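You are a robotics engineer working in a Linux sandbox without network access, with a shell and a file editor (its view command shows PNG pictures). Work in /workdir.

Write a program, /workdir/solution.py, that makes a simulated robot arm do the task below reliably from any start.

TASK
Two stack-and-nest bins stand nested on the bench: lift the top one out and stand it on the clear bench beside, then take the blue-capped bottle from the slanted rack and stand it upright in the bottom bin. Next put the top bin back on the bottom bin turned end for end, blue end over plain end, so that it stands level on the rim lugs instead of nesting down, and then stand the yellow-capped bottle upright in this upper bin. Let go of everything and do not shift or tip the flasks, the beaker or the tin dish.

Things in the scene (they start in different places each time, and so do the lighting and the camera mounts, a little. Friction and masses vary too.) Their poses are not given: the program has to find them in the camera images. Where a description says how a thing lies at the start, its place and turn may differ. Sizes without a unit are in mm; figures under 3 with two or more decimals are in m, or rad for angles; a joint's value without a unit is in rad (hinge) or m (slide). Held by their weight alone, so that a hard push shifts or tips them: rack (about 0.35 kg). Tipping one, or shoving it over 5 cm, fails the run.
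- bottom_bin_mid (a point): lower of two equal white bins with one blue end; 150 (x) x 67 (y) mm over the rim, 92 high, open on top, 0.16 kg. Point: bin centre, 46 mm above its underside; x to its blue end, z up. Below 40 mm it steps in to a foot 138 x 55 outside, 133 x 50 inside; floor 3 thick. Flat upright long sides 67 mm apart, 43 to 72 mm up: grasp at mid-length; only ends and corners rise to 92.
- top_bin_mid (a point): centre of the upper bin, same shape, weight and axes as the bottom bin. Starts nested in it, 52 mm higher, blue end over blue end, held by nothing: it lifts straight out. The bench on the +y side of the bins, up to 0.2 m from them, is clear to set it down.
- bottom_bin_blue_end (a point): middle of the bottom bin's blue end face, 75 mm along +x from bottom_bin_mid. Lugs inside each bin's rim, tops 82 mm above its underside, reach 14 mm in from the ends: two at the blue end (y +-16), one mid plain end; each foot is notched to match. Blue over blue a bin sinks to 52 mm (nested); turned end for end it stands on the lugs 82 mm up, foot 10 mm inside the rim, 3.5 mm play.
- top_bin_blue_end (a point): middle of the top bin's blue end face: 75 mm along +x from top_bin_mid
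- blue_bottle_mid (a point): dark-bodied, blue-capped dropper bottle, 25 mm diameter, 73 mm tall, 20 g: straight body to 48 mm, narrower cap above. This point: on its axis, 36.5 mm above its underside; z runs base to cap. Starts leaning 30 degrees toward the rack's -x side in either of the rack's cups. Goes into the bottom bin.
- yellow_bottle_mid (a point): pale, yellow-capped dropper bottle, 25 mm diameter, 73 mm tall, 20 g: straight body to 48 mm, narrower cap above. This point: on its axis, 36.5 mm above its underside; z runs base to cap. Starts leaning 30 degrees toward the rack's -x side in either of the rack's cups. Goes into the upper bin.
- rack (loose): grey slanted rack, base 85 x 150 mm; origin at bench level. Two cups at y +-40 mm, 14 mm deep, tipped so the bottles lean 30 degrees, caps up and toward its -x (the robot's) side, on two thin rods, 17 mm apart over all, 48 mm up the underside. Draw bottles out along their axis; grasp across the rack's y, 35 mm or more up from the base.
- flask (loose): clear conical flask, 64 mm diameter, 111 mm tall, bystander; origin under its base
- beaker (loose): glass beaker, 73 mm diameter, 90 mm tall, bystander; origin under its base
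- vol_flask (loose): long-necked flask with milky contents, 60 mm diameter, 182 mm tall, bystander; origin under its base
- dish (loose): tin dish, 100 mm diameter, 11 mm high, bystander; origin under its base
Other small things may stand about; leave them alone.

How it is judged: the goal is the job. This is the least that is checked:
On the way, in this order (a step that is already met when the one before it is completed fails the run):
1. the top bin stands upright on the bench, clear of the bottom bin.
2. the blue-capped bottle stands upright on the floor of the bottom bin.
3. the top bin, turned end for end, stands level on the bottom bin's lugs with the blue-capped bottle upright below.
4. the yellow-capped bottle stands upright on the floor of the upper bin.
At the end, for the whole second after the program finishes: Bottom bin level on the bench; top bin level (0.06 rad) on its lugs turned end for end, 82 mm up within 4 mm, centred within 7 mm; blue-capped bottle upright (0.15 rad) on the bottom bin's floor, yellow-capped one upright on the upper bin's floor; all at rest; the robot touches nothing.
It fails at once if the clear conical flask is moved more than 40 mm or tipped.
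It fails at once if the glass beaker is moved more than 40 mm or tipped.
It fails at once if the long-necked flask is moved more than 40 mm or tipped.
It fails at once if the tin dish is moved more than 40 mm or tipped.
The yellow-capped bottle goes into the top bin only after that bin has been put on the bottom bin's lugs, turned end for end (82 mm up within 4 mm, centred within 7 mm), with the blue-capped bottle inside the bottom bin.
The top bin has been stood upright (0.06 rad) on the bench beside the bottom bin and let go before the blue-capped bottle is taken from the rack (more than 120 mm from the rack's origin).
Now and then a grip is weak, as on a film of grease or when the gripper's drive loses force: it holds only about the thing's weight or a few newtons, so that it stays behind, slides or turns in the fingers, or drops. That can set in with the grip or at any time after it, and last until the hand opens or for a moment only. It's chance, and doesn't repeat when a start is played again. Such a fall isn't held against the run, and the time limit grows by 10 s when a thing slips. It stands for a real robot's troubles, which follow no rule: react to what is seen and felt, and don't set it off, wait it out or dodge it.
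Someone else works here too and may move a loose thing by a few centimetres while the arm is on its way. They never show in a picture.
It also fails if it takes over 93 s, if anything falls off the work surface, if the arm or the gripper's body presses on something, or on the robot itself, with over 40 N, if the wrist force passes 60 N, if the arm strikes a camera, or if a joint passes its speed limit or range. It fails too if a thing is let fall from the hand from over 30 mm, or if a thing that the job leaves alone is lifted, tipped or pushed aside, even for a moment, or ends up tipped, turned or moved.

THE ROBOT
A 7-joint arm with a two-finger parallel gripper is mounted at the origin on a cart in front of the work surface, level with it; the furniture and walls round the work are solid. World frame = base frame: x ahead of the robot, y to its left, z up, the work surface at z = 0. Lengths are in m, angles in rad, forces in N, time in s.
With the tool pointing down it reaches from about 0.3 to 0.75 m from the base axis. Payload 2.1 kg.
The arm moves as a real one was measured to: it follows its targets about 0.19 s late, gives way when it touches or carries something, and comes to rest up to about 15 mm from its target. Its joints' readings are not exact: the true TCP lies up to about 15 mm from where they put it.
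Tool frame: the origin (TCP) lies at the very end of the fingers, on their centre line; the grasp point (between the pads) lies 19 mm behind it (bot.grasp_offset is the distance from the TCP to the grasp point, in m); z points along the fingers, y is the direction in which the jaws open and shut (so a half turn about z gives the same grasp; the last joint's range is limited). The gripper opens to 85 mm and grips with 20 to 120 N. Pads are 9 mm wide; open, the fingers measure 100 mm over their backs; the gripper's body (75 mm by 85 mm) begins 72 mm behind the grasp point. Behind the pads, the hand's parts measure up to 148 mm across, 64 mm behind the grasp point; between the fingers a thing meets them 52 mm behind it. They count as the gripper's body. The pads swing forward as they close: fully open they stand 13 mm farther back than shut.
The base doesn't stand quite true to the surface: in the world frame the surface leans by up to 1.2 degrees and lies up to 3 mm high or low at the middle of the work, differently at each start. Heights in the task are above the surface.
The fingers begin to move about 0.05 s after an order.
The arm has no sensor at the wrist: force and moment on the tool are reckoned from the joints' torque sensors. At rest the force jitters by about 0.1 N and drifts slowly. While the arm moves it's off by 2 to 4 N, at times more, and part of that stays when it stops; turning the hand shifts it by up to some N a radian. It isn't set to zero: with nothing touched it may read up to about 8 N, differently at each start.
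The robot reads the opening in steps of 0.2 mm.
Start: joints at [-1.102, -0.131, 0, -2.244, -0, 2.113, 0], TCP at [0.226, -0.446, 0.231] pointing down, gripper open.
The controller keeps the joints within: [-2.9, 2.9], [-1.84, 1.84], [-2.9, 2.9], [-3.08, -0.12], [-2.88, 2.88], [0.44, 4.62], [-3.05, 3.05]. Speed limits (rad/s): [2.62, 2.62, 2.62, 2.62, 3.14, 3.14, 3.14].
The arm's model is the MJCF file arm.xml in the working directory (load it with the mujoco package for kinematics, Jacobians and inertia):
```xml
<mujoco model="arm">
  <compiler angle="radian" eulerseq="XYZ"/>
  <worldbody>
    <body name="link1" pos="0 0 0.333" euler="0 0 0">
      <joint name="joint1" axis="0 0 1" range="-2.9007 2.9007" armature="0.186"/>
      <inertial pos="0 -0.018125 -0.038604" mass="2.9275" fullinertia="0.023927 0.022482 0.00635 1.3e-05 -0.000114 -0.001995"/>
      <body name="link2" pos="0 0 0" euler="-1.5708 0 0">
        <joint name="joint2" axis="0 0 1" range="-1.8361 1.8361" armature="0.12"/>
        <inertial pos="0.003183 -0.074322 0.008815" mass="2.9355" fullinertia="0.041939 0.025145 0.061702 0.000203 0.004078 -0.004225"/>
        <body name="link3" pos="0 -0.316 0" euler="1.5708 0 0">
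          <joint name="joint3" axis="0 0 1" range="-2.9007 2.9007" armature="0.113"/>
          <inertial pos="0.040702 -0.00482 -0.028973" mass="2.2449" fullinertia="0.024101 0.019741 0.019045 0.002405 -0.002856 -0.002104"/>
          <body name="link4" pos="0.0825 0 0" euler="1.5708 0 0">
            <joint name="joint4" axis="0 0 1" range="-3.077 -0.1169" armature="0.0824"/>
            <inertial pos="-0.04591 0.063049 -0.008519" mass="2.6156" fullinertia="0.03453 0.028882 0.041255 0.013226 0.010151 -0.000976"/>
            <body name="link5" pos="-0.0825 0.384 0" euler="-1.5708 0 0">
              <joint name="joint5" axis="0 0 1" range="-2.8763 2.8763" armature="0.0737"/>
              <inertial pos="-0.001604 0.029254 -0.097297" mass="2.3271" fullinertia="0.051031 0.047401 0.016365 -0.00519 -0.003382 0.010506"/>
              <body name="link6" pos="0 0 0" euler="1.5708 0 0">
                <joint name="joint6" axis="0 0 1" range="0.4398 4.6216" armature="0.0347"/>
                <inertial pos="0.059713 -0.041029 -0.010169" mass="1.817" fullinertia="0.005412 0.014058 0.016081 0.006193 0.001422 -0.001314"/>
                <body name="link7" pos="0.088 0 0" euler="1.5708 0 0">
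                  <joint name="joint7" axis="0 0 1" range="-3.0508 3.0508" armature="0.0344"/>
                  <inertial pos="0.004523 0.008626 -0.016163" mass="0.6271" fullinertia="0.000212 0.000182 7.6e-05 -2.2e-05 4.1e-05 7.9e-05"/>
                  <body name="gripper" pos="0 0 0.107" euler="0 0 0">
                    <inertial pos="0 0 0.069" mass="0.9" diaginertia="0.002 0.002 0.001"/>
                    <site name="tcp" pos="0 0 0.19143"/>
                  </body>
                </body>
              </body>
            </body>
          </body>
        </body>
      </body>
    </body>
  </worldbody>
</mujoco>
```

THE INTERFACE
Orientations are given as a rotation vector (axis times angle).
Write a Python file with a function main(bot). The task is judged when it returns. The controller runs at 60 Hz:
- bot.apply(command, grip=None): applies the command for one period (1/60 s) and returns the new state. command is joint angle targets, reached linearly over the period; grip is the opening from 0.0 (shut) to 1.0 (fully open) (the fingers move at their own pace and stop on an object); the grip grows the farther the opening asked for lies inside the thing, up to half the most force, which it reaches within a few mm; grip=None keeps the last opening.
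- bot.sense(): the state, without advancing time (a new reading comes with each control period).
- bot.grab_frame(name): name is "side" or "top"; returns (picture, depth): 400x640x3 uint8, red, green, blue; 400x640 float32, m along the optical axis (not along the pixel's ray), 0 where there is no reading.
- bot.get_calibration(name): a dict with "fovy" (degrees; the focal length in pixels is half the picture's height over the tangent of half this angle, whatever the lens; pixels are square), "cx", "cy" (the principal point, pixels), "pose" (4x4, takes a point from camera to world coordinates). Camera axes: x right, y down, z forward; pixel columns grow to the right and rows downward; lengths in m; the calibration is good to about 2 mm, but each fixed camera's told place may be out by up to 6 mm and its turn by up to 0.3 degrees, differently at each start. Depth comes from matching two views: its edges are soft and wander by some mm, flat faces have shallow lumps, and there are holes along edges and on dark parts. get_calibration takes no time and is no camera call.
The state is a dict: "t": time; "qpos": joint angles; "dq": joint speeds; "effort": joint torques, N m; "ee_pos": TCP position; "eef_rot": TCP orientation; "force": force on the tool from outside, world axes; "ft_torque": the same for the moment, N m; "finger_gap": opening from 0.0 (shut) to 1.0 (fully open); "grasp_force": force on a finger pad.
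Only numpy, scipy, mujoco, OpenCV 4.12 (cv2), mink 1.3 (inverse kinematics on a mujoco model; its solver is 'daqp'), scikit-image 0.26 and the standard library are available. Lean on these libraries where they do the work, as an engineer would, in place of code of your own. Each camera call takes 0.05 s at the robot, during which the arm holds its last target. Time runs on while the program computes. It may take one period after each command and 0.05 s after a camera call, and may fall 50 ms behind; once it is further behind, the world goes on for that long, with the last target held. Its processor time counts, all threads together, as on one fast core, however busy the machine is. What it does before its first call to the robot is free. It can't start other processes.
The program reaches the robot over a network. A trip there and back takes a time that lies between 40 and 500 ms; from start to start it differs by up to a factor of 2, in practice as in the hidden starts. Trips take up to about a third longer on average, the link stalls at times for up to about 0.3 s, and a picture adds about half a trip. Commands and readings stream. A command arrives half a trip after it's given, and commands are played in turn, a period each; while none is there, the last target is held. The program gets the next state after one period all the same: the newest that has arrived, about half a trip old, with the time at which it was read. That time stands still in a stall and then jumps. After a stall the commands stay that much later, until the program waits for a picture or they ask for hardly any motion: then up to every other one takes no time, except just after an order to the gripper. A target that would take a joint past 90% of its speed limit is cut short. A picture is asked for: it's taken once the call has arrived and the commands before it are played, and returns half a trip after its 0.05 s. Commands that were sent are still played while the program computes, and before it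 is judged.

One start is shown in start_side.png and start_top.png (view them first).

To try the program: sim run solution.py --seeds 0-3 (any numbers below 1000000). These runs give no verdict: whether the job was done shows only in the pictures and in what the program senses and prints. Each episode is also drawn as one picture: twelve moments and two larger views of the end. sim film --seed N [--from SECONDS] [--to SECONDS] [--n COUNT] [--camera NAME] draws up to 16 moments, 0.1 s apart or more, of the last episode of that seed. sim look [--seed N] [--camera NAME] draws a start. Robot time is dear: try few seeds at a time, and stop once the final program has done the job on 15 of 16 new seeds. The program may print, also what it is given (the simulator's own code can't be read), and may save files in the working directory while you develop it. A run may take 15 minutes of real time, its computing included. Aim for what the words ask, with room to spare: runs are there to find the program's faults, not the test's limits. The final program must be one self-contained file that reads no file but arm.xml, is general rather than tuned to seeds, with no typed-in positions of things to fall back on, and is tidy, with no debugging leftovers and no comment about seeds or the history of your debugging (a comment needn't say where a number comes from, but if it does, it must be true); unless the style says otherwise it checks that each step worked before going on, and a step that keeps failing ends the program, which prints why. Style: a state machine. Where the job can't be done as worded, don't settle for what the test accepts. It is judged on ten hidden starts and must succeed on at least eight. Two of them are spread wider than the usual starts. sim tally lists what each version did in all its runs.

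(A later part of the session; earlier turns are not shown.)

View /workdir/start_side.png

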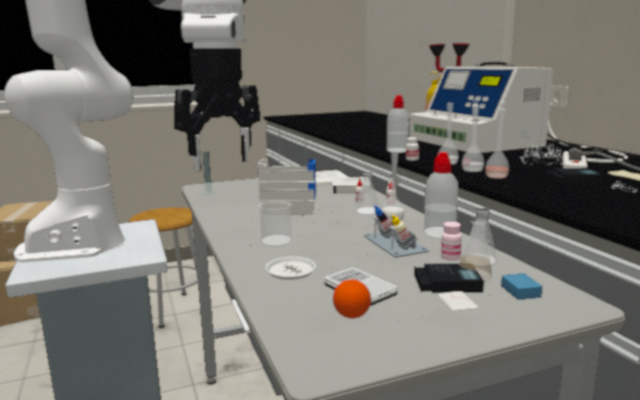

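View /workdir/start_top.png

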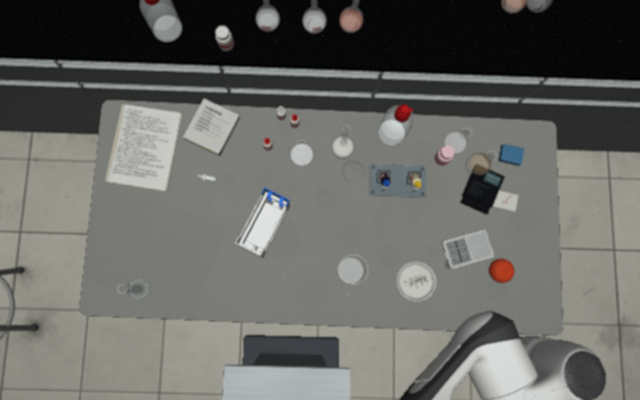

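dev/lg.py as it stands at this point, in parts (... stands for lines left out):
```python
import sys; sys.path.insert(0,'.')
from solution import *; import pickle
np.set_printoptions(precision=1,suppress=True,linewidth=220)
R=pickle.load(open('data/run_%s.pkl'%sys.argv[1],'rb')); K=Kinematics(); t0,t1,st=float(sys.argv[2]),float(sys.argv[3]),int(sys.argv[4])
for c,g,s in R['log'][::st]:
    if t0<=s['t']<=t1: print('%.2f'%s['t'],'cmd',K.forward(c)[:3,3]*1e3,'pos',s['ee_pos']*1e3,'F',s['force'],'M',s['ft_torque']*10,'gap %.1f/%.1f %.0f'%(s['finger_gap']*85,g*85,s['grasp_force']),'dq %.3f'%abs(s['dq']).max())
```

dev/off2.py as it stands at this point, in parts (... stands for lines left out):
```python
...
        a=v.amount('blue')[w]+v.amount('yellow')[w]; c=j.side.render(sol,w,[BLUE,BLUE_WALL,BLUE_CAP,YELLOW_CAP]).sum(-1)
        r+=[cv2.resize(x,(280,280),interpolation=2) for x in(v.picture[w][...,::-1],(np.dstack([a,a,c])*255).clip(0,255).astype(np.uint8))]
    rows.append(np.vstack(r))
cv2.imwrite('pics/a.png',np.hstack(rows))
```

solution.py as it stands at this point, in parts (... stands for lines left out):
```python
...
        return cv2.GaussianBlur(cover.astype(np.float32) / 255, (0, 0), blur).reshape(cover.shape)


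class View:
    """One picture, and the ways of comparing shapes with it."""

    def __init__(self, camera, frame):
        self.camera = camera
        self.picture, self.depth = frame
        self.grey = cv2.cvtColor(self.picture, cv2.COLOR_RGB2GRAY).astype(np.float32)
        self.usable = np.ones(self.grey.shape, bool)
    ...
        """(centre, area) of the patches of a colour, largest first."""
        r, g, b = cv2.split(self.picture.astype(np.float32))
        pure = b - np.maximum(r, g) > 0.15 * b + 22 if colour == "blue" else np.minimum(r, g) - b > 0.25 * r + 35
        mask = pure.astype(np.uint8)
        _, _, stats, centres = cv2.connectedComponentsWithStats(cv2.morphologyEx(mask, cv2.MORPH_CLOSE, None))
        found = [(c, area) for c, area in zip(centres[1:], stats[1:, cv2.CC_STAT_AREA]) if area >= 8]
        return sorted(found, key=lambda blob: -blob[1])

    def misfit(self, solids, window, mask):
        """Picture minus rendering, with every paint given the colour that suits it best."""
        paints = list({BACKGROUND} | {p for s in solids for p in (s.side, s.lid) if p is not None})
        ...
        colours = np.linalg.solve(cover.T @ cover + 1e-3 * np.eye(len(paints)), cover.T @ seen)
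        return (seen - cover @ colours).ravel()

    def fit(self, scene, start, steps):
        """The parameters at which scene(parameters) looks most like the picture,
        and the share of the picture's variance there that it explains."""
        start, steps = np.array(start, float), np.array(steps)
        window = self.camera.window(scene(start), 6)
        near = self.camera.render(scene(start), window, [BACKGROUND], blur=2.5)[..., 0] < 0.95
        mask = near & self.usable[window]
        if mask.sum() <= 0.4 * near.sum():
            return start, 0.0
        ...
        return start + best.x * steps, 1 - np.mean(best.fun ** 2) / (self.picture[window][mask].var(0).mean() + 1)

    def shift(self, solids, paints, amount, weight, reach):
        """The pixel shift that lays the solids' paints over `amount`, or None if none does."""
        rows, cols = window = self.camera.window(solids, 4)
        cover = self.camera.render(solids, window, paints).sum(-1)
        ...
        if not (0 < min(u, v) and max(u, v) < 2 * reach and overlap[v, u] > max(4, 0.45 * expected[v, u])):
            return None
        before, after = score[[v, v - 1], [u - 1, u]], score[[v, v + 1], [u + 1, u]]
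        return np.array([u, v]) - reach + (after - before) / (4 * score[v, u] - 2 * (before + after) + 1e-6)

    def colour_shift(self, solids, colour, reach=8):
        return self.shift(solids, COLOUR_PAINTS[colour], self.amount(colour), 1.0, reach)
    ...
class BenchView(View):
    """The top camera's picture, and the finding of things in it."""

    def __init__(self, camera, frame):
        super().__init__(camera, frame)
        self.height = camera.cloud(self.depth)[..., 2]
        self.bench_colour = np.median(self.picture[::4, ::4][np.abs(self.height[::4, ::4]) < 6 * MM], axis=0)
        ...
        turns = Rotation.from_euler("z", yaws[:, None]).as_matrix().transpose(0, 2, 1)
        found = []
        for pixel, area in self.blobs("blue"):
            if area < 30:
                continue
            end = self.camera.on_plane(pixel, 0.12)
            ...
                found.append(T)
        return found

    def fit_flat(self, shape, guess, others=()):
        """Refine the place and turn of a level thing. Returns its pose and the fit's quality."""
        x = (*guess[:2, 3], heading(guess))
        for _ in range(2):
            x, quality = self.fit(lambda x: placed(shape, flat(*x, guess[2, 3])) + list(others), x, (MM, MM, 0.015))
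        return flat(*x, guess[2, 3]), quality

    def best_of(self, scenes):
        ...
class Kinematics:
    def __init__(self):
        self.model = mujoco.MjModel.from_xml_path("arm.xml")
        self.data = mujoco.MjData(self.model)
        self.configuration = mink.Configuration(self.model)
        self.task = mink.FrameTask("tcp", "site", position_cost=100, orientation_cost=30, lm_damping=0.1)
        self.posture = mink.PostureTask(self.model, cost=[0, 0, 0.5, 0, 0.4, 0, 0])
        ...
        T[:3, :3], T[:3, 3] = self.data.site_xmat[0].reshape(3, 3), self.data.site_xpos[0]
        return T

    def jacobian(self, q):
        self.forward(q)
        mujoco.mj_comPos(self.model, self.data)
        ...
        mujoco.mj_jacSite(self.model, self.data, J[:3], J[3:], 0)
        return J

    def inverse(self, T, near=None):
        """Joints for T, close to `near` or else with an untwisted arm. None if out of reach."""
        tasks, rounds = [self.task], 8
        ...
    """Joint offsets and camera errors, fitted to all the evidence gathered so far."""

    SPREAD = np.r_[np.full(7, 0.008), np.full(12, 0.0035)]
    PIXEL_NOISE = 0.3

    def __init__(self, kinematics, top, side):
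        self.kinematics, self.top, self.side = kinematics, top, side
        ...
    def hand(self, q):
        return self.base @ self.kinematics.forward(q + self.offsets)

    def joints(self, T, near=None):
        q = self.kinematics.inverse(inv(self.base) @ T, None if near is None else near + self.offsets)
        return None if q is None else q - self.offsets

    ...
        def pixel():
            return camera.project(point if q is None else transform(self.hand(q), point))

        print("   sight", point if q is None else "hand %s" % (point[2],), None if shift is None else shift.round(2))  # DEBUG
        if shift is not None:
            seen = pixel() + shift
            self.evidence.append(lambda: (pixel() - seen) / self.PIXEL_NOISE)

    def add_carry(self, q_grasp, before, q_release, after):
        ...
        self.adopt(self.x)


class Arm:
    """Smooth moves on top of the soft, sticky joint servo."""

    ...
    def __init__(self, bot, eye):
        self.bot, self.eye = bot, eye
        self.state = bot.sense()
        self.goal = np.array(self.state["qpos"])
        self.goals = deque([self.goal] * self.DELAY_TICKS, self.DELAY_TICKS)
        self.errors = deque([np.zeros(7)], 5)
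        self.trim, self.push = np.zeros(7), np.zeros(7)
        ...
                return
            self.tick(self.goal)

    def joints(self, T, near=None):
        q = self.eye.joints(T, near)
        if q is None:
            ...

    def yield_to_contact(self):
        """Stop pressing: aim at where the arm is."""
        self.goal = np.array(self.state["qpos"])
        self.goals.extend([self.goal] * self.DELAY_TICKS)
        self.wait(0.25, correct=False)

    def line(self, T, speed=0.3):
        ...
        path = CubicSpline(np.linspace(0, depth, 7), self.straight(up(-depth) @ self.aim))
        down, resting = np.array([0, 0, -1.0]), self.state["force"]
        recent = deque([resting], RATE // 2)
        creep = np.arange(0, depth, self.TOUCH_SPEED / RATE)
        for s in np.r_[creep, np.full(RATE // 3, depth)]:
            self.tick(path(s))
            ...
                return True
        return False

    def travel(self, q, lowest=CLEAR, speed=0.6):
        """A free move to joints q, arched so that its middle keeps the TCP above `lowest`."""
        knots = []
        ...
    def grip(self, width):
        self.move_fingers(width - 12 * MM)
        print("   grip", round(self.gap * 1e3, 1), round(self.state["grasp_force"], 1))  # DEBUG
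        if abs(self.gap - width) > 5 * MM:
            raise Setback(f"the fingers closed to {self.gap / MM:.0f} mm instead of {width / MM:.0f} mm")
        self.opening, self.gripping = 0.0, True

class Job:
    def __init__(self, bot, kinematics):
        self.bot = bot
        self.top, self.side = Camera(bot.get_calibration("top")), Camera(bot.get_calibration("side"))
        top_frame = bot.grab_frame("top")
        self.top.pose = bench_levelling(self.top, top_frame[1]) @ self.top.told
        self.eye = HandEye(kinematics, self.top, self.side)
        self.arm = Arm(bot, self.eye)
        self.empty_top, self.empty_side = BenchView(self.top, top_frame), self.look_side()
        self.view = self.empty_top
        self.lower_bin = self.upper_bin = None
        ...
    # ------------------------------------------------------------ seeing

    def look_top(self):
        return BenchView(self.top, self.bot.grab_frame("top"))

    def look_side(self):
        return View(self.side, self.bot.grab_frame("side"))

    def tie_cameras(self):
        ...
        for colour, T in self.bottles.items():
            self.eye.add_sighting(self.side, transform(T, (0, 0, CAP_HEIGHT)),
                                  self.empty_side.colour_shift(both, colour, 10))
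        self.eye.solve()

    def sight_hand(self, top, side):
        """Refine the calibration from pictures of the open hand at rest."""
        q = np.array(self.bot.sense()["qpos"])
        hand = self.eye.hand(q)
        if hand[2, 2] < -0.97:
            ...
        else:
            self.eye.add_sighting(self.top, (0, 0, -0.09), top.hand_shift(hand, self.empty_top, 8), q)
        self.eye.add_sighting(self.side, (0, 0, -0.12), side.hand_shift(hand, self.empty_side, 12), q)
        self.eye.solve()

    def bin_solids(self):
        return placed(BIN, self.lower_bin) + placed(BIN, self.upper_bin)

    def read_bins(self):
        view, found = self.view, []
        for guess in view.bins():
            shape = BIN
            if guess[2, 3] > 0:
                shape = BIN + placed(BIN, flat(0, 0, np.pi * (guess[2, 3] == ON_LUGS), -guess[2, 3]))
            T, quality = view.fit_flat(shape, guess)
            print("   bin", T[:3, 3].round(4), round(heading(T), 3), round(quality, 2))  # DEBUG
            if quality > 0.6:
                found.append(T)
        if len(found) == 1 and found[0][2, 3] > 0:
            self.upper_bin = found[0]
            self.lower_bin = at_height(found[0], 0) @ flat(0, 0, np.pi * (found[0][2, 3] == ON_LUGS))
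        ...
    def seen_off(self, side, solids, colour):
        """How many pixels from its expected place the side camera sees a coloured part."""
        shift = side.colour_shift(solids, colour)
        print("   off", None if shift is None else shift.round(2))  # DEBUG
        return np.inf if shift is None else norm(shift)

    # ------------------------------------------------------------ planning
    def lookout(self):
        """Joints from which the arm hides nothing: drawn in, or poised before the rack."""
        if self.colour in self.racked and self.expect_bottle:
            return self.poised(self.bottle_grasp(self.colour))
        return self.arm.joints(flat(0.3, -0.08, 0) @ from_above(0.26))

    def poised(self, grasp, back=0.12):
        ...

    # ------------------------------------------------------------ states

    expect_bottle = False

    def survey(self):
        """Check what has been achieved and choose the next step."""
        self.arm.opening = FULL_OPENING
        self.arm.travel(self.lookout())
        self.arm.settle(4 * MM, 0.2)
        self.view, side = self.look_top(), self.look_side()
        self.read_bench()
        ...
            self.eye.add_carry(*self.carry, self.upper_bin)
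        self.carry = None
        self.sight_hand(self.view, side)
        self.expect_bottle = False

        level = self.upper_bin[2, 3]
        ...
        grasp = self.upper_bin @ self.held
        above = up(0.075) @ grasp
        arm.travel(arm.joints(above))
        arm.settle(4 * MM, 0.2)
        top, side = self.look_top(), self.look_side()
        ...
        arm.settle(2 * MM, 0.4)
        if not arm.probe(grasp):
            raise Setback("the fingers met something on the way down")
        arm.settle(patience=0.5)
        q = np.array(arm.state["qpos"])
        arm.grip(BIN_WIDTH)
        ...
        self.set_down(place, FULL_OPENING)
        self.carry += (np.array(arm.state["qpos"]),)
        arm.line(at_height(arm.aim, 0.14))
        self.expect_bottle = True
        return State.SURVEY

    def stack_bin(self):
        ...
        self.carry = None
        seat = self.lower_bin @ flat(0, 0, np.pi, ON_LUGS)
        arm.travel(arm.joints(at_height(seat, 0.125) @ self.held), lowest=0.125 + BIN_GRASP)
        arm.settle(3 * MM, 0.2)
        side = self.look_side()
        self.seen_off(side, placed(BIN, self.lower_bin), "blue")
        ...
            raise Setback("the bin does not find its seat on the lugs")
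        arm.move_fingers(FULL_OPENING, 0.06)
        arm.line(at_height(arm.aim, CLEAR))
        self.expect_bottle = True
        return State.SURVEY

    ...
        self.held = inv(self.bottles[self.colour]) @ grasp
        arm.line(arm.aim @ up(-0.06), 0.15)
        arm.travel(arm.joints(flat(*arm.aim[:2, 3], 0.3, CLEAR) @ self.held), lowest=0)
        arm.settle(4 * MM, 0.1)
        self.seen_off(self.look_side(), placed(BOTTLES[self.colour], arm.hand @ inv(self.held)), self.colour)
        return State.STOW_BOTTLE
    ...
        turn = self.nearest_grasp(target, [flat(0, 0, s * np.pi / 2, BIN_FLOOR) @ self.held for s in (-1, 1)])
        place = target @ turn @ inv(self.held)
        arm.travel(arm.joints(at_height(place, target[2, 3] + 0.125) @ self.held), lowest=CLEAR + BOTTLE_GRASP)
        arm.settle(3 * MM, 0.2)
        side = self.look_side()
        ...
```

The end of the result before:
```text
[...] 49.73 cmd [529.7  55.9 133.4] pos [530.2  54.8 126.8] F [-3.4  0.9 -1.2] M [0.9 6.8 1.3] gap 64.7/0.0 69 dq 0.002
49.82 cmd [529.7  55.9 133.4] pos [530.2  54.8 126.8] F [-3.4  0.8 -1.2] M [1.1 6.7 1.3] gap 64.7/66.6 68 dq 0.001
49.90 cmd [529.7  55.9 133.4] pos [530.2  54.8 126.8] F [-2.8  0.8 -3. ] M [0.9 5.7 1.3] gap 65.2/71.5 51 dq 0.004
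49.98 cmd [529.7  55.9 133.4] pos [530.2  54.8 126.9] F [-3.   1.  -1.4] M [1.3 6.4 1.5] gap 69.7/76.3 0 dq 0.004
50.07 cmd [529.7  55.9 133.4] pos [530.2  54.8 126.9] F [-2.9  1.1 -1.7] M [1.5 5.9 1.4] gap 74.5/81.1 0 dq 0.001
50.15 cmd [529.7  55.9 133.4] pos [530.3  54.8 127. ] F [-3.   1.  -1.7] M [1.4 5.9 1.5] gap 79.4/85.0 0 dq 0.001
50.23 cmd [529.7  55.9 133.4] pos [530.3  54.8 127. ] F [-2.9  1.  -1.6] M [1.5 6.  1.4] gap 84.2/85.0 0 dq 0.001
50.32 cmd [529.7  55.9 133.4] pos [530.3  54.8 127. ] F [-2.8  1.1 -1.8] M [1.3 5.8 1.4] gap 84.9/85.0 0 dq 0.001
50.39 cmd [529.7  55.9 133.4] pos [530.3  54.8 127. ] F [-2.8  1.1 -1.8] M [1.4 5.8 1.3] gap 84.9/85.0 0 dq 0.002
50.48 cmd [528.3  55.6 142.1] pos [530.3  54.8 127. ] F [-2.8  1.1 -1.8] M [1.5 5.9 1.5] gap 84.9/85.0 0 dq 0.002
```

```bash
cd /workdir; cat > dev/ident2.py <<'E'
import sys; sys.path.insert(0,'.')
from solution import *; import pickle
from multiprocessing import Pool
np.set_printoptions(precision=2,suppress=True,linewidth=200)
M=mujoco.MjModel.from_xml_path('arm.xml'); M.opt.timestep=1/240; M.opt.integrator=3
segs=[]
for tag in sys.argv[1:]:
    L=pickle.load(open('data/run_%s.pkl'%tag,'rb'))['log']
    t=np.array([l[2]['t'] for l in L]); C=np.array([l[0] for l in L]); Q=np.array([l[2]['qpos'] for l in L]); V=np.array([l[2]['dq'] for l in L])
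    bad=np.where((np.diff(t)>.05))[0]; a=20
    while a<len(t)-130:
        if t[a]<53 and not np.any((bad>a-(14 if True else 0))&(bad<a+100)) and abs(Q[a:a+100]-Q[a]).max()>.03 and not any(lo<t[a+100] and hi>t[a] for lo,hi in((13.5,14.1),(32.8,33.5),(49.4,50),(7,7.8),(22.5,24.5))):
            segs.append((t[a:a+100],C[a-20:a+100],Q[a:a+100],V[a])); a+=70
        else: a+=10
print(len(segs))
def sim(x,seg,sh):
    t,C,Q,V=seg; Kq,Dq=x[:7],x[7:14]; kx=np.repeat(x[21:23],3); dx=np.repeat(x[23:25],3); M.dof_damping[:]=Dq; M.dof_solimp[:,:2]=.998; M.dof_frictionloss[:]=x[14:21]
    d=mujoco.MjData(M); d.qpos[:]=Q[0]; d.qvel[:]=V; n=len(t); j=np.zeros((6,7))
    t0=np.median(t-np.arange(n)/60); T=np.arange(n*4)/240
    c=np.stack([np.interp(T-x[25]-sh,np.arange(-20,n)/60,C[:,k]) for k in range(7)],1); out=[]; b=np.log(x[26:33])*.3
    for ci in c:
        mujoco.mj_step1(M,d); mujoco.mj_jacSite(M,d,j[:3],j[3:],0); e=ci-d.qpos
        d.qfrc_applied[:]=Kq*e+j.T@(kx*(j@e)-dx*(j@d.qvel))+d.qfrc_bias+b; out.append(d.qpos.copy()); mujoco.mj_step2(M,d)
    out=np.array(out); return (np.stack([np.interp(t-t0,T,out[:,k]) for k in range(7)],1)-Q).ravel()*1e3
x0=np.r_[40,30,50,25,35,25,10,4,6,5,5,3,2,1,np.ones(7)*.7,750,15,37,2,.12,np.ones(7)]; N=len(x0)
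def part(y): x=x0*np.exp(y[:N]); return np.concatenate([sim(x,s,h*.03) for s,h in zip(segs,y[N:])])
def res(y): return np.r_[part(y),y*4]
if __name__=='__main__':
  P=Pool(4); n=N+len(segs)
  def jac(y):
    R=np.array(P.map(part,[y]+list(y+np.eye(n)[:N]*.01)+[y+np.r_[np.zeros(N),np.full(len(segs),.05)]])); J=np.zeros((len(R[0]),n)); J[:,:N]=(R[1:-1]-R[0]).T/.01
    for k in range(len(segs)): J[k*700:k*700+700,N+k]=(R[-1]-R[0])[k*700:k*700+700]/.05
    return np.vstack([J,np.eye(n)*4])
  r=least_squares(res,np.zeros(n),jac,loss='soft_l1',f_scale=1,max_nfev=40); x=x0*np.exp(r.x[:N])
  print(x[:7],x[7:14],x[14:21],x[21:25],x[25]*1e3,np.log(x[26:])*.3,(r.x[N:]*30).round(),sep='\n'); f=r.fun[:-n].reshape(-1,7); print(f.std(0),np.median(abs(f),0)); np.save('data/x2.npy',np.r_[x[:25],np.log(x[26:])*.3])
E
time OMP_NUM_THREADS=1 python dev/ident2.py 90337
cat > dev/rp.py <<'E'
import sys; sys.path.insert(0,'.')
from solution import *; import pickle
np.set_printoptions(suppress=True,linewidth=200)
def load(tag):
    R=pickle.load(open('data/run_%s.pkl'%tag,'rb')); R['fr']=[(n,s,(f[0],f[1].astype(np.float32)/1e4)) for n,s,f in R['fr']]; return R
class B:
    def __init__(s,R): s.R=R; s.i=0
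    def sense(s): return s.R['fr'][max(0,s.i-1)][1]
    def get_calibration(s,n): return s.R['cal'][n]
    def grab_frame(s,n):
        while s.R['fr'][s.i][0]!=n: s.i+=1
        s.i+=1; return s.R['fr'][s.i-1][2]
E
cat > dev/t.py <<'E'
exec(open('dev/rp.py').read())
R=load('90337'); j=Job(B(R),Kinematics()); j.read_bench(); j.tie_cameras(); o=[]
for n,s,f in R['fr'][2:]:
    if n=='top':
        v=BenchView(j.top,f); H=j.eye.hand(s['qpos']); d=placed(WRIST_DISC,H); sh=v.disc_shift(H,16); print(s['t'],sh); w=j.top.window(d,20)
        im=f[0][w].copy(); im[...,0]=j.top.render(d,w,[BLACK])[...,0]*100+im[...,0]*.6; o.append(cv2.resize(im[...,::-1],(300,300)))
cv2.imwrite('pics/a.png',np.hstack(o))
E
python dev/t.py | tail -6
```

View /workdir/pics/a.png

```text
12
[57.33 46.82 65.03 28.28 73.72 36.48 16.59]
[ 8.25 10.07  8.09  5.48  6.94  3.88  2.22]
[0.82 1.18 0.81 0.85 2.05 0.99 0.58]
[316.33  23.48  24.63   3.06]
195.0543137105755
[-0.17  1.45 -0.2  -0.62  0.09 -0.28  0.08]
[-69.  29. -27. -62.   5. 156.  47.  48. -70. -67. -66.  53.]
[ 1.94  3.43  1.37  2.72  1.01  2.44 10.58] [0.33 1.49 0.21 1.5  0.15 1.07 0.58]
40.85 [-1.22527261 -2.68124714]
53.825 [-1.19848873 -1.21556902]
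57.05 [-1.05348924 -1.17171566]
60.2667 [-1.0573229  -1.14838594]
63.625 [-1.05747242 -1.17823257]
67.4 [-1.06019195 -1.21314791]

real	0m26.554s
user	1m30.400s
sys	0m0.340s
```

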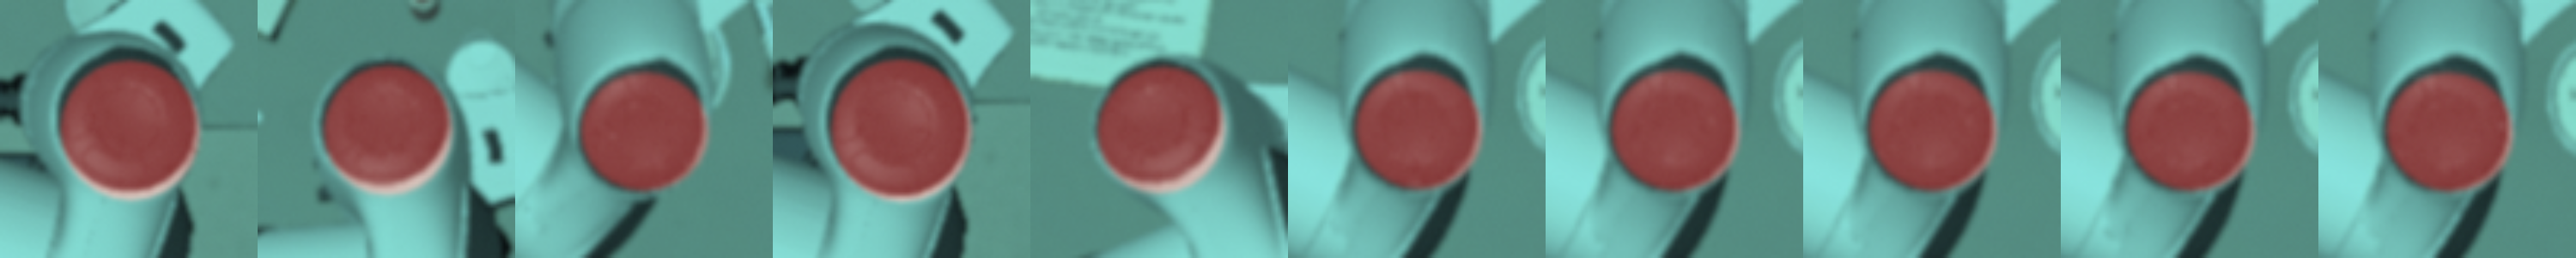

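```bash
cd /workdir; python dev/t.py | tail -10; python - <<'E'
import pickle,numpy as np
R=pickle.load(open('data/run_90337.pkl','rb')); t=np.array([l[2]['t'] for l in R['log']]); d=np.diff(t)
n=0
for i in range(len(d)):
    if d[i]<1e-6: n+=1
    else:
        if n>1 or d[i]>.06: print('%.2f stale %d jump %.3f'%(t[i],n,d[i]))
        n=0
E
python dev/lg.py 90337 36 37.6 4
```

```text
2.35 [-0.92992474 -4.04319536]
5.0917 [-1.1454692  -2.78961152]
18.9333 [-0.85186544 -0.75946848]
37.2917 [-1.22745681 -3.14249676]
40.85 [-1.22527261 -2.68124714]
53.825 [-1.19848873 -1.21556902]
57.05 [-1.05348924 -1.17171566]
60.2667 [-1.0573229  -1.14838594]
63.625 [-1.05747242 -1.17823257]
67.4 [-1.06019195 -1.21314791]
2.22 stale 0 jump 0.450
4.95 stale 0 jump 0.283
9.45 stale 4 jump 0.083
16.40 stale 4 jump 0.083
18.73 stale 0 jump 0.550
20.62 stale 0 jump 0.150
22.15 stale 11 jump 0.200
23.81 stale 2 jump 0.058
24.06 stale 13 jump 0.242
26.65 stale 0 jump 0.525
28.42 stale 14 jump 0.258
29.51 stale 0 jump 0.383
30.15 stale 10 jump 0.192
31.82 stale 10 jump 0.192
37.04 stale 0 jump 0.758
40.72 stale 0 jump 0.275
43.88 stale 7 jump 0.133
45.35 stale 2 jump 0.058
45.56 stale 6 jump 0.117
46.61 stale 0 jump 0.258
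50.73 stale 7 jump 0.133
53.57 stale 0 jump 0.400
56.92 stale 0 jump 0.267
60.13 stale 0 jump 0.275
61.71 stale 3 jump 0.067
63.44 stale 0 jump 0.317
65.57 stale 10 jump 0.192
36.06 cmd [345.3 -74.1 261.9] pos [447.8 -31.9 228. ] F [-4.4 -3.4 -3.3] M [-7.   7.9  2.9] gap 84.9/85.0 0 dq 0.752
36.12 cmd [332.2 -78.7 263.9] pos [431.6 -42.3 235.1] F [-4.7 -3.6 -2.8] M [-6.9  8.5  2.9] gap 84.9/85.0 0 dq 0.816
36.19 cmd [320.7 -82.3 265.1] pos [415.3 -51.8 243.2] F [-4.2 -3.3 -2.7] M [-6.8  7.3  2.6] gap 84.9/85.0 0 dq 0.856
36.26 cmd [310.9 -85.  265.8] pos [398.8 -60.3 250.6] F [-5.7 -3.2 -3.3] M [-7.1  9.7  3.2] gap 84.9/85.0 0 dq 0.864
36.33 cmd [303.  -87.  266.2] pos [382.4 -67.4 256.8] F [-5.6 -2.3 -3.1] M [-5.2  9.8  2.8] gap 84.9/85.0 0 dq 0.844
36.39 cmd [297.  -88.4 266.3] pos [366.5 -73.2 261.4] F [-6.  -3.  -2.7] M [-6.3 10.4  3.2] gap 84.9/85.0 0 dq 0.801
36.46 cmd [292.8 -89.2 266.4] pos [351.6 -77.8 264.6] F [-6.1 -1.2 -2.1] M [-2.6 10.7  3.1] gap 84.9/85.0 0 dq 0.739
36.52 cmd [290.2 -89.6 266.4] pos [338.2 -81.3 266.5] F [-5.  -1.6 -2.2] M [-3.6  8.9  2.3] gap 84.9/85.0 0 dq 0.665
36.59 cmd [288.9 -90.4 266.4] pos [326.6 -83.9 267.3] F [-5.2 -1.1 -1.6] M [-2.7  9.   2.1] gap 84.9/85.0 0 dq 0.581
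36.66 cmd [288.8 -90.5 266.5] pos [316.8 -85.8 267.6] F [-6.6 -0.8 -2.4] M [-2.2 11.5  2.8] gap 84.9/85.0 0 dq 0.491
36.73 cmd [289.5 -90.4 266.5] pos [309.1 -87.2 267.5] F [-5.9 -1.  -2.6] M [-2.7 10.5  2.5] gap 84.9/85.0 0 dq 0.400
36.79 cmd [290.9 -90.5 266.1] pos [303.2 -88.  267.2] F [-5.1 -1.1 -2.1] M [-2.8  9.2  2. ] gap 84.9/85.0 0 dq 0.308
36.86 cmd [294.1 -90.9 264.4] pos [299.2 -88.4 266.8] F [-4.1 -1.  -1.6] M [-2.1  7.3  1.6] gap 84.9/85.0 0 dq 0.220
36.92 cmd [295.2 -90.8 263.7] pos [296.8 -88.3 266.5] F [-3.4 -0.6 -1.9] M [-1.8  6.5  1.3] gap 84.9/85.0 0 dq 0.140
36.99 cmd [298.  -91.4 262.2] pos [295.6 -88.  266.3] F [-3.5 -0.7 -2.1] M [-2.2  6.7  1.4] gap 84.9/85.0 0 dq 0.069
```

```bash
cd /workdir; python - <<'E'
s=open('dev/ident2.py').read()
a=s.index("for tag in sys.argv"); b=s.index("print(len(segs))")
s=s[:a]+'''for tag in sys.argv[1:]:
    L=pickle.load(open('data/%s.pkl'%tag,'rb'))['log']
    t=np.array([l[2]['t'] for l in L]); C=np.array([l[0] for l in L]); Q=np.array([l[2]['qpos'] for l in L]); V=np.array([l[2]['dq'] for l in L]); G=np.array([l[2]['grasp_force'] for l in L]); Z=np.array([l[2]['ee_pos'][2] for l in L])
    bad=np.where((np.diff(t)>.05))[0]; a=20
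    while a<len(t)-130:
        w=slice(a,a+100); still=abs(np.diff(C[a-20:a+100],axis=0)).max(1)<4e-4
        if not np.any((bad>a-10)&(bad<a+100)) and abs(Q[w]-Q[a]).max()>.03 and G[w].max()<1 and abs(np.diff(C[a-20:a+100],axis=0)).max()<.045:
            segs.append((t[w],C[a-20:a+100],Q[w],V[a])); a+=80
        else: a+=5
'''+s[b:]
open('dev/ident2.py','w').write(s)
E
time OMP_NUM_THREADS=1 python dev/ident2.py run_90337 E1
```

```text
20
[63.77 42.94 60.66 15.09 79.11 41.51 23.25]
[8.33 9.04 8.29 3.58 8.5  4.16 2.93]
[1.02 0.97 0.72 0.74 1.97 1.1  0.84]
[346.1   27.8   31.96   3.71]
139.0395565042006
[-0.13  0.99 -0.05 -0.27  0.09 -0.08  0.06]
[-15.  -8.   2.  62. 111. 103. -15.  -7. 111.  -6.  -6.  -6. -16.  54. -15.  -1. -19.   3. -15. -14.]
[ 4.46  3.41  2.35  4.07  5.75  7.91 30.85] [0.64 0.87 0.91 1.91 0.37 1.43 0.88]

real	0m28.443s
user	1m34.178s
sys	0m0.286s
```

```bash
cd /workdir; python - <<'E'
s=open('solution.py').read()
def rep(a,b,cnt=1):
    global s
    assert a in s,a
    s=s.replace(a,b)
def between(a,b,new):
    global s
    i=s.index(a); j=s.index(b,i); s=s[:i]+new+s[j:]
rep('''        self.data = mujoco.MjData(self.model)
''','''        self.model.opt.gravity[:] = 0
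        self.data = mujoco.MjData(self.model)
''')
between("    def jacobian(self, q):","    def inverse(",'''    def dynamics(self, q, speed, acceleration):
        """The TCP's Jacobian and the torques the motion takes, gravity aside."""
        self.data.qpos[:], self.data.qvel[:], self.data.qacc[:] = q, speed, acceleration
        mujoco.mj_inverse(self.model, self.data)
        J = np.zeros((6, 7))
        mujoco.mj_jacSite(self.model, self.data, J[:3], J[3:], 0)
        return J, self.data.qfrc_inverse.copy()

''')
between("class Arm:","    def joints(self, T, near=None):\n        q = self.eye",'''class Servo:
    """Makes the soft, late and sticky joint servo follow a goal, one period at a time."""

    DELAY_TICKS = 8
    JOINT_STIFFNESS, TOOL_STIFFNESS = np.diag([65, 45, 60, 24, 75, 42, 20]), np.diag([360] * 3 + [27] * 3)
    JOINT_DAMPING, TOOL_DAMPING = np.diag([8.5, 9.8, 8, 5.2, 7.5, 4, 2.6]), np.diag([31] * 3 + [3.4] * 3)
    FRICTION = 0.8 * np.array([0.95, 1.1, 0.75, 0.85, 1.9, 1.1, 0.7])  # a little under, so as not to hunt
    SAG = np.array([0, 0, 1.7, 0, 0, 0])

    def __init__(self, bot, kinematics):
        self.bot, self.kinematics = bot, kinematics
        self.state = bot.sense()
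        self.trim, self.push = np.zeros(7), np.zeros(7)
        self.errors = deque([np.zeros(7)], 5)
        self.calm = self.stale = self.behind = 0
        self.restart()

    def restart(self):
        """Take where the arm is as the goal."""
        self.goal = np.array(self.state["qpos"])
        self.goals = deque([self.goal] * self.DELAY_TICKS, self.DELAY_TICKS)
        self.speed, self.acceleration = np.zeros(7), np.zeros(7)

    def grab_frame(self, name):
        frame = self.bot.grab_frame(name)
        self.state, self.behind = self.bot.sense(), 0
        return frame

    def tick(self, goal, grip, correct):
        speed, error = (goal - self.goal) * RATE, self.goals[0] - self.state["qpos"]
        self.acceleration += 0.6 * ((speed - self.speed) * RATE - self.acceleration)
        slow = np.abs(goal - self.goals[0]).max() * RATE / self.DELAY_TICKS < 0.2
        self.goal, self.speed = goal, speed
        self.goals.append(goal)
        self.errors.append(error)
        self.calm = self.calm + 1 if slow else 0

        # Errors only tell something when the arm is slow and the commands are played on time.
        correct = correct and slow and self.behind == 0
        if not slow:
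            self.trim *= 0.97
        elif correct and self.calm > 10:
            changing = (error - self.errors[0]) * RATE / 4 / 0.01
            self.trim = np.clip(self.trim + 1.5 * error / RATE / (1 + changing ** 2), -0.03, 0.03)
        self.push += 0.4 * (np.tanh(speed / 0.005 + correct * error / 0.004) - self.push)

        J, inertia = self.kinematics.dynamics(goal, speed, self.acceleration)
        torque = (inertia + (self.JOINT_DAMPING + J.T @ self.TOOL_DAMPING @ J) @ speed
                  + self.FRICTION * self.push + J.T @ self.SAG)
        stretch = np.linalg.solve(self.JOINT_STIFFNESS + J.T @ self.TOOL_STIFFNESS @ J, torque)
        previous, self.state = self.state, self.bot.apply(goal + self.trim + stretch, grip)
        self.tool_speed = J[:3] @ self.state["dq"]

        # After a stall of the link the commands run late until they have stood still for a while.
        self.stale = self.stale + 1 if self.state["t"] == previous["t"] else 0
        if self.stale > 2:
            self.behind = max(self.behind, 2 * self.stale + 4)
        elif self.behind and not speed.any():
            self.behind -= 1


class Arm:
    """Moves of the hand in the bench frame."""

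    TOP_SPEEDS = np.array([1.3, 1.3, 1.3, 1.3, 1.9, 1.9, 2.4])
    BUMP_FORCE, TOUCH_FORCE, TOUCH_SPEED = 11.0, 4.0, 0.022
    PAD_GIVE = 3 * MM

    def __init__(self, servo, eye):
        self.servo, self.eye = servo, eye
        self.opening = FULL_OPENING
        self.gripping = False

    @property
    def state(self):
        return self.servo.state

    @property
    def goal(self):
        return self.servo.goal

    @property
    def hand(self):
        return self.eye.hand(self.state["qpos"])

    @property
    def aim(self):
        return self.eye.hand(self.goal)

    @property
    def gap(self):
        return self.state["finger_gap"] * FULL_OPENING

    def tick(self, goal, correct=True):
        self.servo.tick(goal, self.opening / FULL_OPENING, correct)
        if self.gripping and self.gap < 6 * MM:
            self.gripping = False
            raise Setback("it slipped out of the fingers")

    def wait(self, seconds, correct=True):
        for _ in range(round(seconds * RATE)):
            self.tick(self.goal, correct)

    def settle(self, tolerance=np.inf, patience=1.0):
        """Wait until the hand is at rest and, patience allowing, within tolerance of its aim."""
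        quiet = 0
        for i in range(2 * RATE):
            self.tick(self.goal)
            near = norm(self.hand[:3, 3] - self.aim[:3, 3]) < (tolerance if i < patience * RATE else np.inf)
            still = np.abs(self.state["dq"]).max() < 0.04 and norm(self.servo.tool_speed) < 0.006
            quiet = quiet + 1 if near and still and not self.servo.stale > 2 else 0
            if quiet >= 4 and i > self.servo.DELAY_TICKS:
                break
        print("   settle", i, ((self.hand - self.aim)[:3, 3] * 1e3).round(1))  # DEBUG

''')
between("        self.goal = np.array(self.state[\"qpos\"])\n        self.goals.extend","        self.wait(0.25","        self.servo.restart()\n")
between("        creep = np.arange(0","    def travel(",'''        steps = np.minimum(np.arange(1, 10 * RATE) / 6, 1) * self.TOUCH_SPEED / RATE
        creep = np.cumsum(steps)
        for s in np.r_[creep[creep < depth], np.full(RATE // 2, depth)]:
            self.tick(path(s))
            recent.append(self.state["force"])
            halted = self.servo.tool_speed @ down < 0.4 * self.TOUCH_SPEED
            if (halted and s > 6 * MM and self.force_against(down, recent[0]) > self.TOUCH_FORCE
                    or self.force_against(down, resting) > self.BUMP_FORCE):
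                self.yield_to_contact()
                return True
        return False

''')
rep("abs(self.gap - width) > 5 * MM","abs(self.gap + self.PAD_GIVE - width) > 3 * MM")
rep('''        self.bot = bot
        self.top, self.side =''','''        self.servo = Servo(bot, kinematics)
        self.top, self.side =''')
rep('top_frame = bot.grab_frame("top")','top_frame = self.servo.grab_frame("top")')
rep("Arm(bot, self.eye)","Arm(self.servo, self.eye)")
rep('BenchView(self.top, top_frame), self','BenchView(self.top, top_frame, self.servo.goal), self')
rep('self.bot.grab_frame("top"))','self.servo.grab_frame("top"), self.arm.state["qpos"])')
rep('self.bot.grab_frame("side"))','self.servo.grab_frame("side"), self.arm.state["qpos"])')
rep('''    def __init__(self, camera, frame):
        self.camera = camera
''','''    def __init__(self, camera, frame, joints):
        self.camera, self.joints = camera, np.array(joints)
''')
rep('''camera, frame):
        super().__init__(camera, frame)''','''camera, frame, joints):
        super().__init__(camera, frame, joints)''')
# shift with noise
rep('''        """The pixel shift that lays the solids' paints over `amount`, or None if none does."""''','''        """The pixel shift that lays the solids' paints over `amount`, or None if none does."""''')
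rep('''        return np.array([u, v]) - reach + (after - before) / (4 * score[v, u] - 2 * (before + after) + 1e-6)
''','''        sharpness = 2 * score[v, u] - before - after + 1e-6
        return Shift(np.array([u, v]) - reach + (after - before) / (2 * sharpness), 0.2 + 3 / sharpness)
''')
rep('''class View:''','''Shift = namedtuple("Shift", "pixels noise")


class View:''')
rep("    PIXEL_NOISE = 0.3\n","")
rep("None if shift is None else shift.round(2))  # DEBUG\n        if shift","shift and (shift.pixels.round(2), shift.noise.round(2)))  # DEBUG\n        if shift")
rep("seen = pixel() + shift\n","seen = pixel() + shift.pixels\n")
rep("/ self.PIXEL_NOISE","/ shift.noise")
rep("None if shift is None else shift.round(2))","shift and shift.pixels.round(2))")
rep("else norm(shift)","else norm(shift.pixels)")
between("        q = np.array(self.bot.sense()","        self.eye.solve()\n\n    def bin_solids",'''        hand = self.eye.hand(top.joints)
        self.eye.add_sighting(self.top, (0, 0, -0.37), top.disc_shift(hand, 16), top.joints)
        self.eye.add_sighting(self.side, (0, 0, -0.12),
                              side.hand_shift(self.eye.hand(side.joints), self.empty_side, 12), side.joints)
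        if hand[2, 2] > -0.9:
            self.eye.solve()
            self.eye.add_sighting(self.top, (0, 0, -0.09),
                                  top.hand_shift(self.eye.hand(top.joints), self.empty_top, 5), top.joints)
''')
# blobs
between("        mask = pure.astype(np.uint8)","    def misfit(",'''        joined = cv2.dilate(pure.astype(np.uint8), cv2.getStructuringElement(cv2.MORPH_ELLIPSE, (7, 7)))
        labels = cv2.connectedComponents(joined)[1][pure]
        pixels = np.argwhere(pure)[:, ::-1]
        return [(pixels[labels == label].mean(0), area)
                for label, area in Counter(labels).most_common() if area >= 8]

''')
rep("if area < 30:","if area < 20:")
rep('''        view, found = self.view, []
        for guess in view.bins():''','''        view, found = self.view, []
        guesses = view.bins()
        for colour in BOTTLES:
            view.ignore(view.cap(colour, guesses))
        for guess in guesses:''')
rep('''            if quality > 0.6:
                found.append(T)
''','''            if quality > 0.7:
                found.append(T)
        view.ignore(None)
''') if False else None
rep('''        for colour in BOTTLES:
            view.ignore(view.cap(colour, guesses))
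''','''        caps = [pixel for colour in BOTTLES if (pixel := view.cap(colour, guesses)) is not None]
''')
rep("T, quality = view.fit_flat(shape, guess)","T, quality = view.fit_flat(shape, guess, caps)")
between("    def fit_flat(","        return flat(*x, guess",'''    def fit_flat(self, shape, guess, ignored=()):
        """Refine the place and turn of a level thing, leaving out the surroundings of
        the ignored pixels. Returns its pose and the fit's quality."""
        usable = self.usable.astype(np.uint8)
        for u, v in ignored:
            cv2.circle(usable, (round(u), round(v)), 11, 0, -1)
        x = (*guess[:2, 3], heading(guess))
        for _ in range(2):
            x, quality = self.fit(lambda x: placed(shape, flat(*x, guess[2, 3])), x, (MM, MM, 0.015), usable > 0)
''')
rep("def fit(self, scene, start, steps):","def fit(self, scene, start, steps, usable=None):")
rep("mask = near & self.usable[window]","mask = near & (self.usable if usable is None else usable)[window]")
rep('''        return self.arm.joints(flat(0.3, -0.08, 0) @ from_above(0.26))''','''        return self.arm.joints(flat(0.3, -0.08, 0) @ from_above(0.24))''')
rep("self.poised(self.bottle_grasp(self.colour))","self.poised(self.bottle_grasp(self.colour), 0.12 if self.upper_bin[2, 3] != NESTED else 0.26)")
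rep("    expect_bottle = False\n","    expect_bottle = True\n")
rep("self.arm.settle(4 * MM, 0.2)","self.arm.settle()")
rep("arm.settle(4 * MM, 0.2)","arm.settle()");rep("arm.settle(3 * MM, 0.2)","arm.settle()");rep("arm.settle(4 * MM, 0.1)","arm.settle()")
rep("arm.settle(patience=0.5)","arm.settle(1.5 * MM, 0.5)")
open('solution.py','w').write(s)
E
cat > dev/t.py <<'E'
exec(open('dev/rp.py').read())
R=load(sys.argv[1]); j=Job(B(R),Kinematics()); j.read_bench(); j.tie_cameras(); F=R['fr']
for i,(n,s,f) in enumerate(F):
    if n=='top' and i>1:
        print('---',s['t']); j.view=BenchView(j.top,f,s['qpos'])
        try: j.read_bench()
        except Setback as e: print(e)
        if F[i+1][0]=='side': j.sight_hand(j.view,View(j.side,F[i+1][2],F[i+1][1]['qpos']))
E
python dev/t.py 90337 | head -60
```

```text
   bin [0.5284 0.0614 0.052 ] -0.522 0.96
   rack [ 0.6292 -0.2286] -0.245 0.93
   bottles {'blue': (array([ 0.6268, -0.2692,  0.0175]), np.float64(0.87)), 'yellow': (array([ 0.6462, -0.1916,  0.0175]), np.float64(0.87))}
   sight [0.58907672 0.02648434 0.122     ] (array([-2.47, -1.72]), array([0.31, 0.4 ], dtype=float32))
   sight [ 0.59771624 -0.26190257  0.06946152] (array([-2.68, -2.22]), array([0.51, 0.6 ], dtype=float32))
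   sight [ 0.6171225  -0.18429203  0.06946152] (array([-3.03, -2.83]), array([0.52, 0.63], dtype=float32))
   cal [ 0.  0.  0.  0.  0.  0.  0. -1.  1. -2. -1. -1. -0.  1.  2. -1. -1.  2.  1.] 1.1
--- 2.35
   bin [0.5284 0.0614 0.052 ] -0.521 0.96
   rack [ 0.6292 -0.2286] -0.245 0.93
   bottles {'blue': (array([ 0.6268, -0.2692,  0.0175]), np.float64(0.87)), 'yellow': (array([ 0.6462, -0.1916,  0.0175]), np.float64(0.87))}
   sight hand -0.37 (array([-0.74, -3.77]), array([0.26, 0.26], dtype=float32))
   sight hand -0.12 None
   cal [ 1.  5.  1. -1. -0. -1.  0. -1.  3. -3. -2. -0. -0.  0.  2. -0. -1.  1.  1.] 1.1
--- 5.0917
the two bins are not both seen upright
   sight hand -0.37 (array([-0.06, -0.42]), array([0.28, 0.3 ], dtype=float32))
   sight hand -0.12 (array([-0.47,  4.04]), array([0.29, 0.35], dtype=float32))
   cal [ 3. 17. -8.  8.  1. -6. -0.  1. -0. -7. -1.  1. -1.  3.  0. -3.  2.  2.  2.] 1.7
--- 18.9333
   bin [0.5283 0.0617 0.    ] -0.522 0.96
   bin [0.5027 0.2373 0.    ] 2.623 0.93
   rack [ 0.6293 -0.2285] -0.244 0.93
   bottles {'blue': (array([ 0.6269, -0.2692,  0.0175]), np.float64(0.87)), 'yellow': (array([ 0.6462, -0.1915,  0.0175]), np.float64(0.87))}
   sight hand -0.37 (array([0.05, 0.59]), array([0.29, 0.3 ], dtype=float32))
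   sight hand -0.12 (array([0.83, 2.07]), array([0.35, 0.47], dtype=float32))
   cal [  6.  20. -10.  11.   5.  -6.   0.   2.  -1.  -9.  -1.   1.  -3.   1.  -3.  -3.   0.   4.  -0.] 2.7
   sight hand -0.09 (array([-0.84,  0.08]), array([0.41, 0.37], dtype=float32))
   cal [ 5. 20. -9. 10.  6. -9.  0.  1. -2. -9. -3.  2. -3.  1. -3. -4. -0.  4. -1.] 2.5
--- 37.2917
   bin [0.5283 0.0616 0.    ] -0.524 0.95
   bin [0.5026 0.2373 0.    ] 2.622 0.93
   rack [ 0.6288 -0.2291] -0.248 0.89
   bottles {'blue': (array([0.5259, 0.0582, 0.003 ]), np.float64(1.0)), 'yellow': (array([ 0.6459, -0.1922,  0.0175]), np.float64(0.87))}
   sight hand -0.37 (array([-0.34,  1.3 ]), array([0.26, 0.27], dtype=float32))
   sight hand -0.12 None
   cal [  4.  19. -10.  13.   7. -11.  -0.   1.  -3. -10.  -3.   2.  -3.   1.  -3.  -4.   1.   4.  -1.] 3.0
--- 40.85
   bin [0.5282 0.0617 0.    ] -0.523 0.95
the two bins are not both seen upright
   sight hand -0.37 (array([-0.52, -0.07]), array([0.29, 0.29], dtype=float32))
   sight hand -0.12 (array([-0.38, -0.59]), array([0.31, 0.69], dtype=float32))
   cal [  5.  20. -10.  14.   7. -11.  -0.   1.  -3. -10.  -2.   3.  -4.   1.  -4.  -4.   0.   4.  -1.] 2.8
--- 53.825
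   bin [0.5288 0.061  0.082 ] 2.629 0.94
   rack [ 0.6288 -0.2291] -0.247 0.9
   bottles {'yellow': (array([ 0.6458, -0.1921,  0.0175]), np.float64(0.87))}
   sight hand -0.37 (array([0.1 , 0.94]), array([0.28, 0.32], dtype=float32))
   sight hand -0.12 (array([ 0.29, -0.26]), array([0.36, 0.51], dtype=float32))
   cal [ 5. 21. -9. 13.  9. -9. -0.  1. -3. -9. -2.  3. -4.  1. -3. -4.  0.  4. -1.] 3.0
   sight hand -0.09 (array([-0.15,  0.23]), array([0.42, 0.43], dtype=float32))
   cal [ 5. 21. -9. 13.  9. -9.  0.  1. -3. -9. -2.  3. -5.  1. -3. -4.  0.  4. -2.] 3.0
--- 57.05
   bin [0.5287 0.061  0.082 ] 2.627 0.94
   rack [ 0.6288 -0.2291] -0.248 0.89
   bottles {'yellow': (array([ 0.6459, -0.1921,  0.0175]), np.float64(0.87))}
   sight hand -0.37 (array([0.19, 0.74]), array([0.28, 0.31], dtype=float32))
   sight hand -0.12 (array([ 0.31, -0.36]), array([0.37, 0.53], dtype=float32))
   cal [ 5. 21. -8. 12. 10. -7. -0.  0. -3. -8. -2.  3. -5.  0. -3. -5. -0.  5. -2.] 3.4
   sight hand -0.09 (array([-0.03,  0.14]), array([0.42, 0.43], dtype=float32))
```

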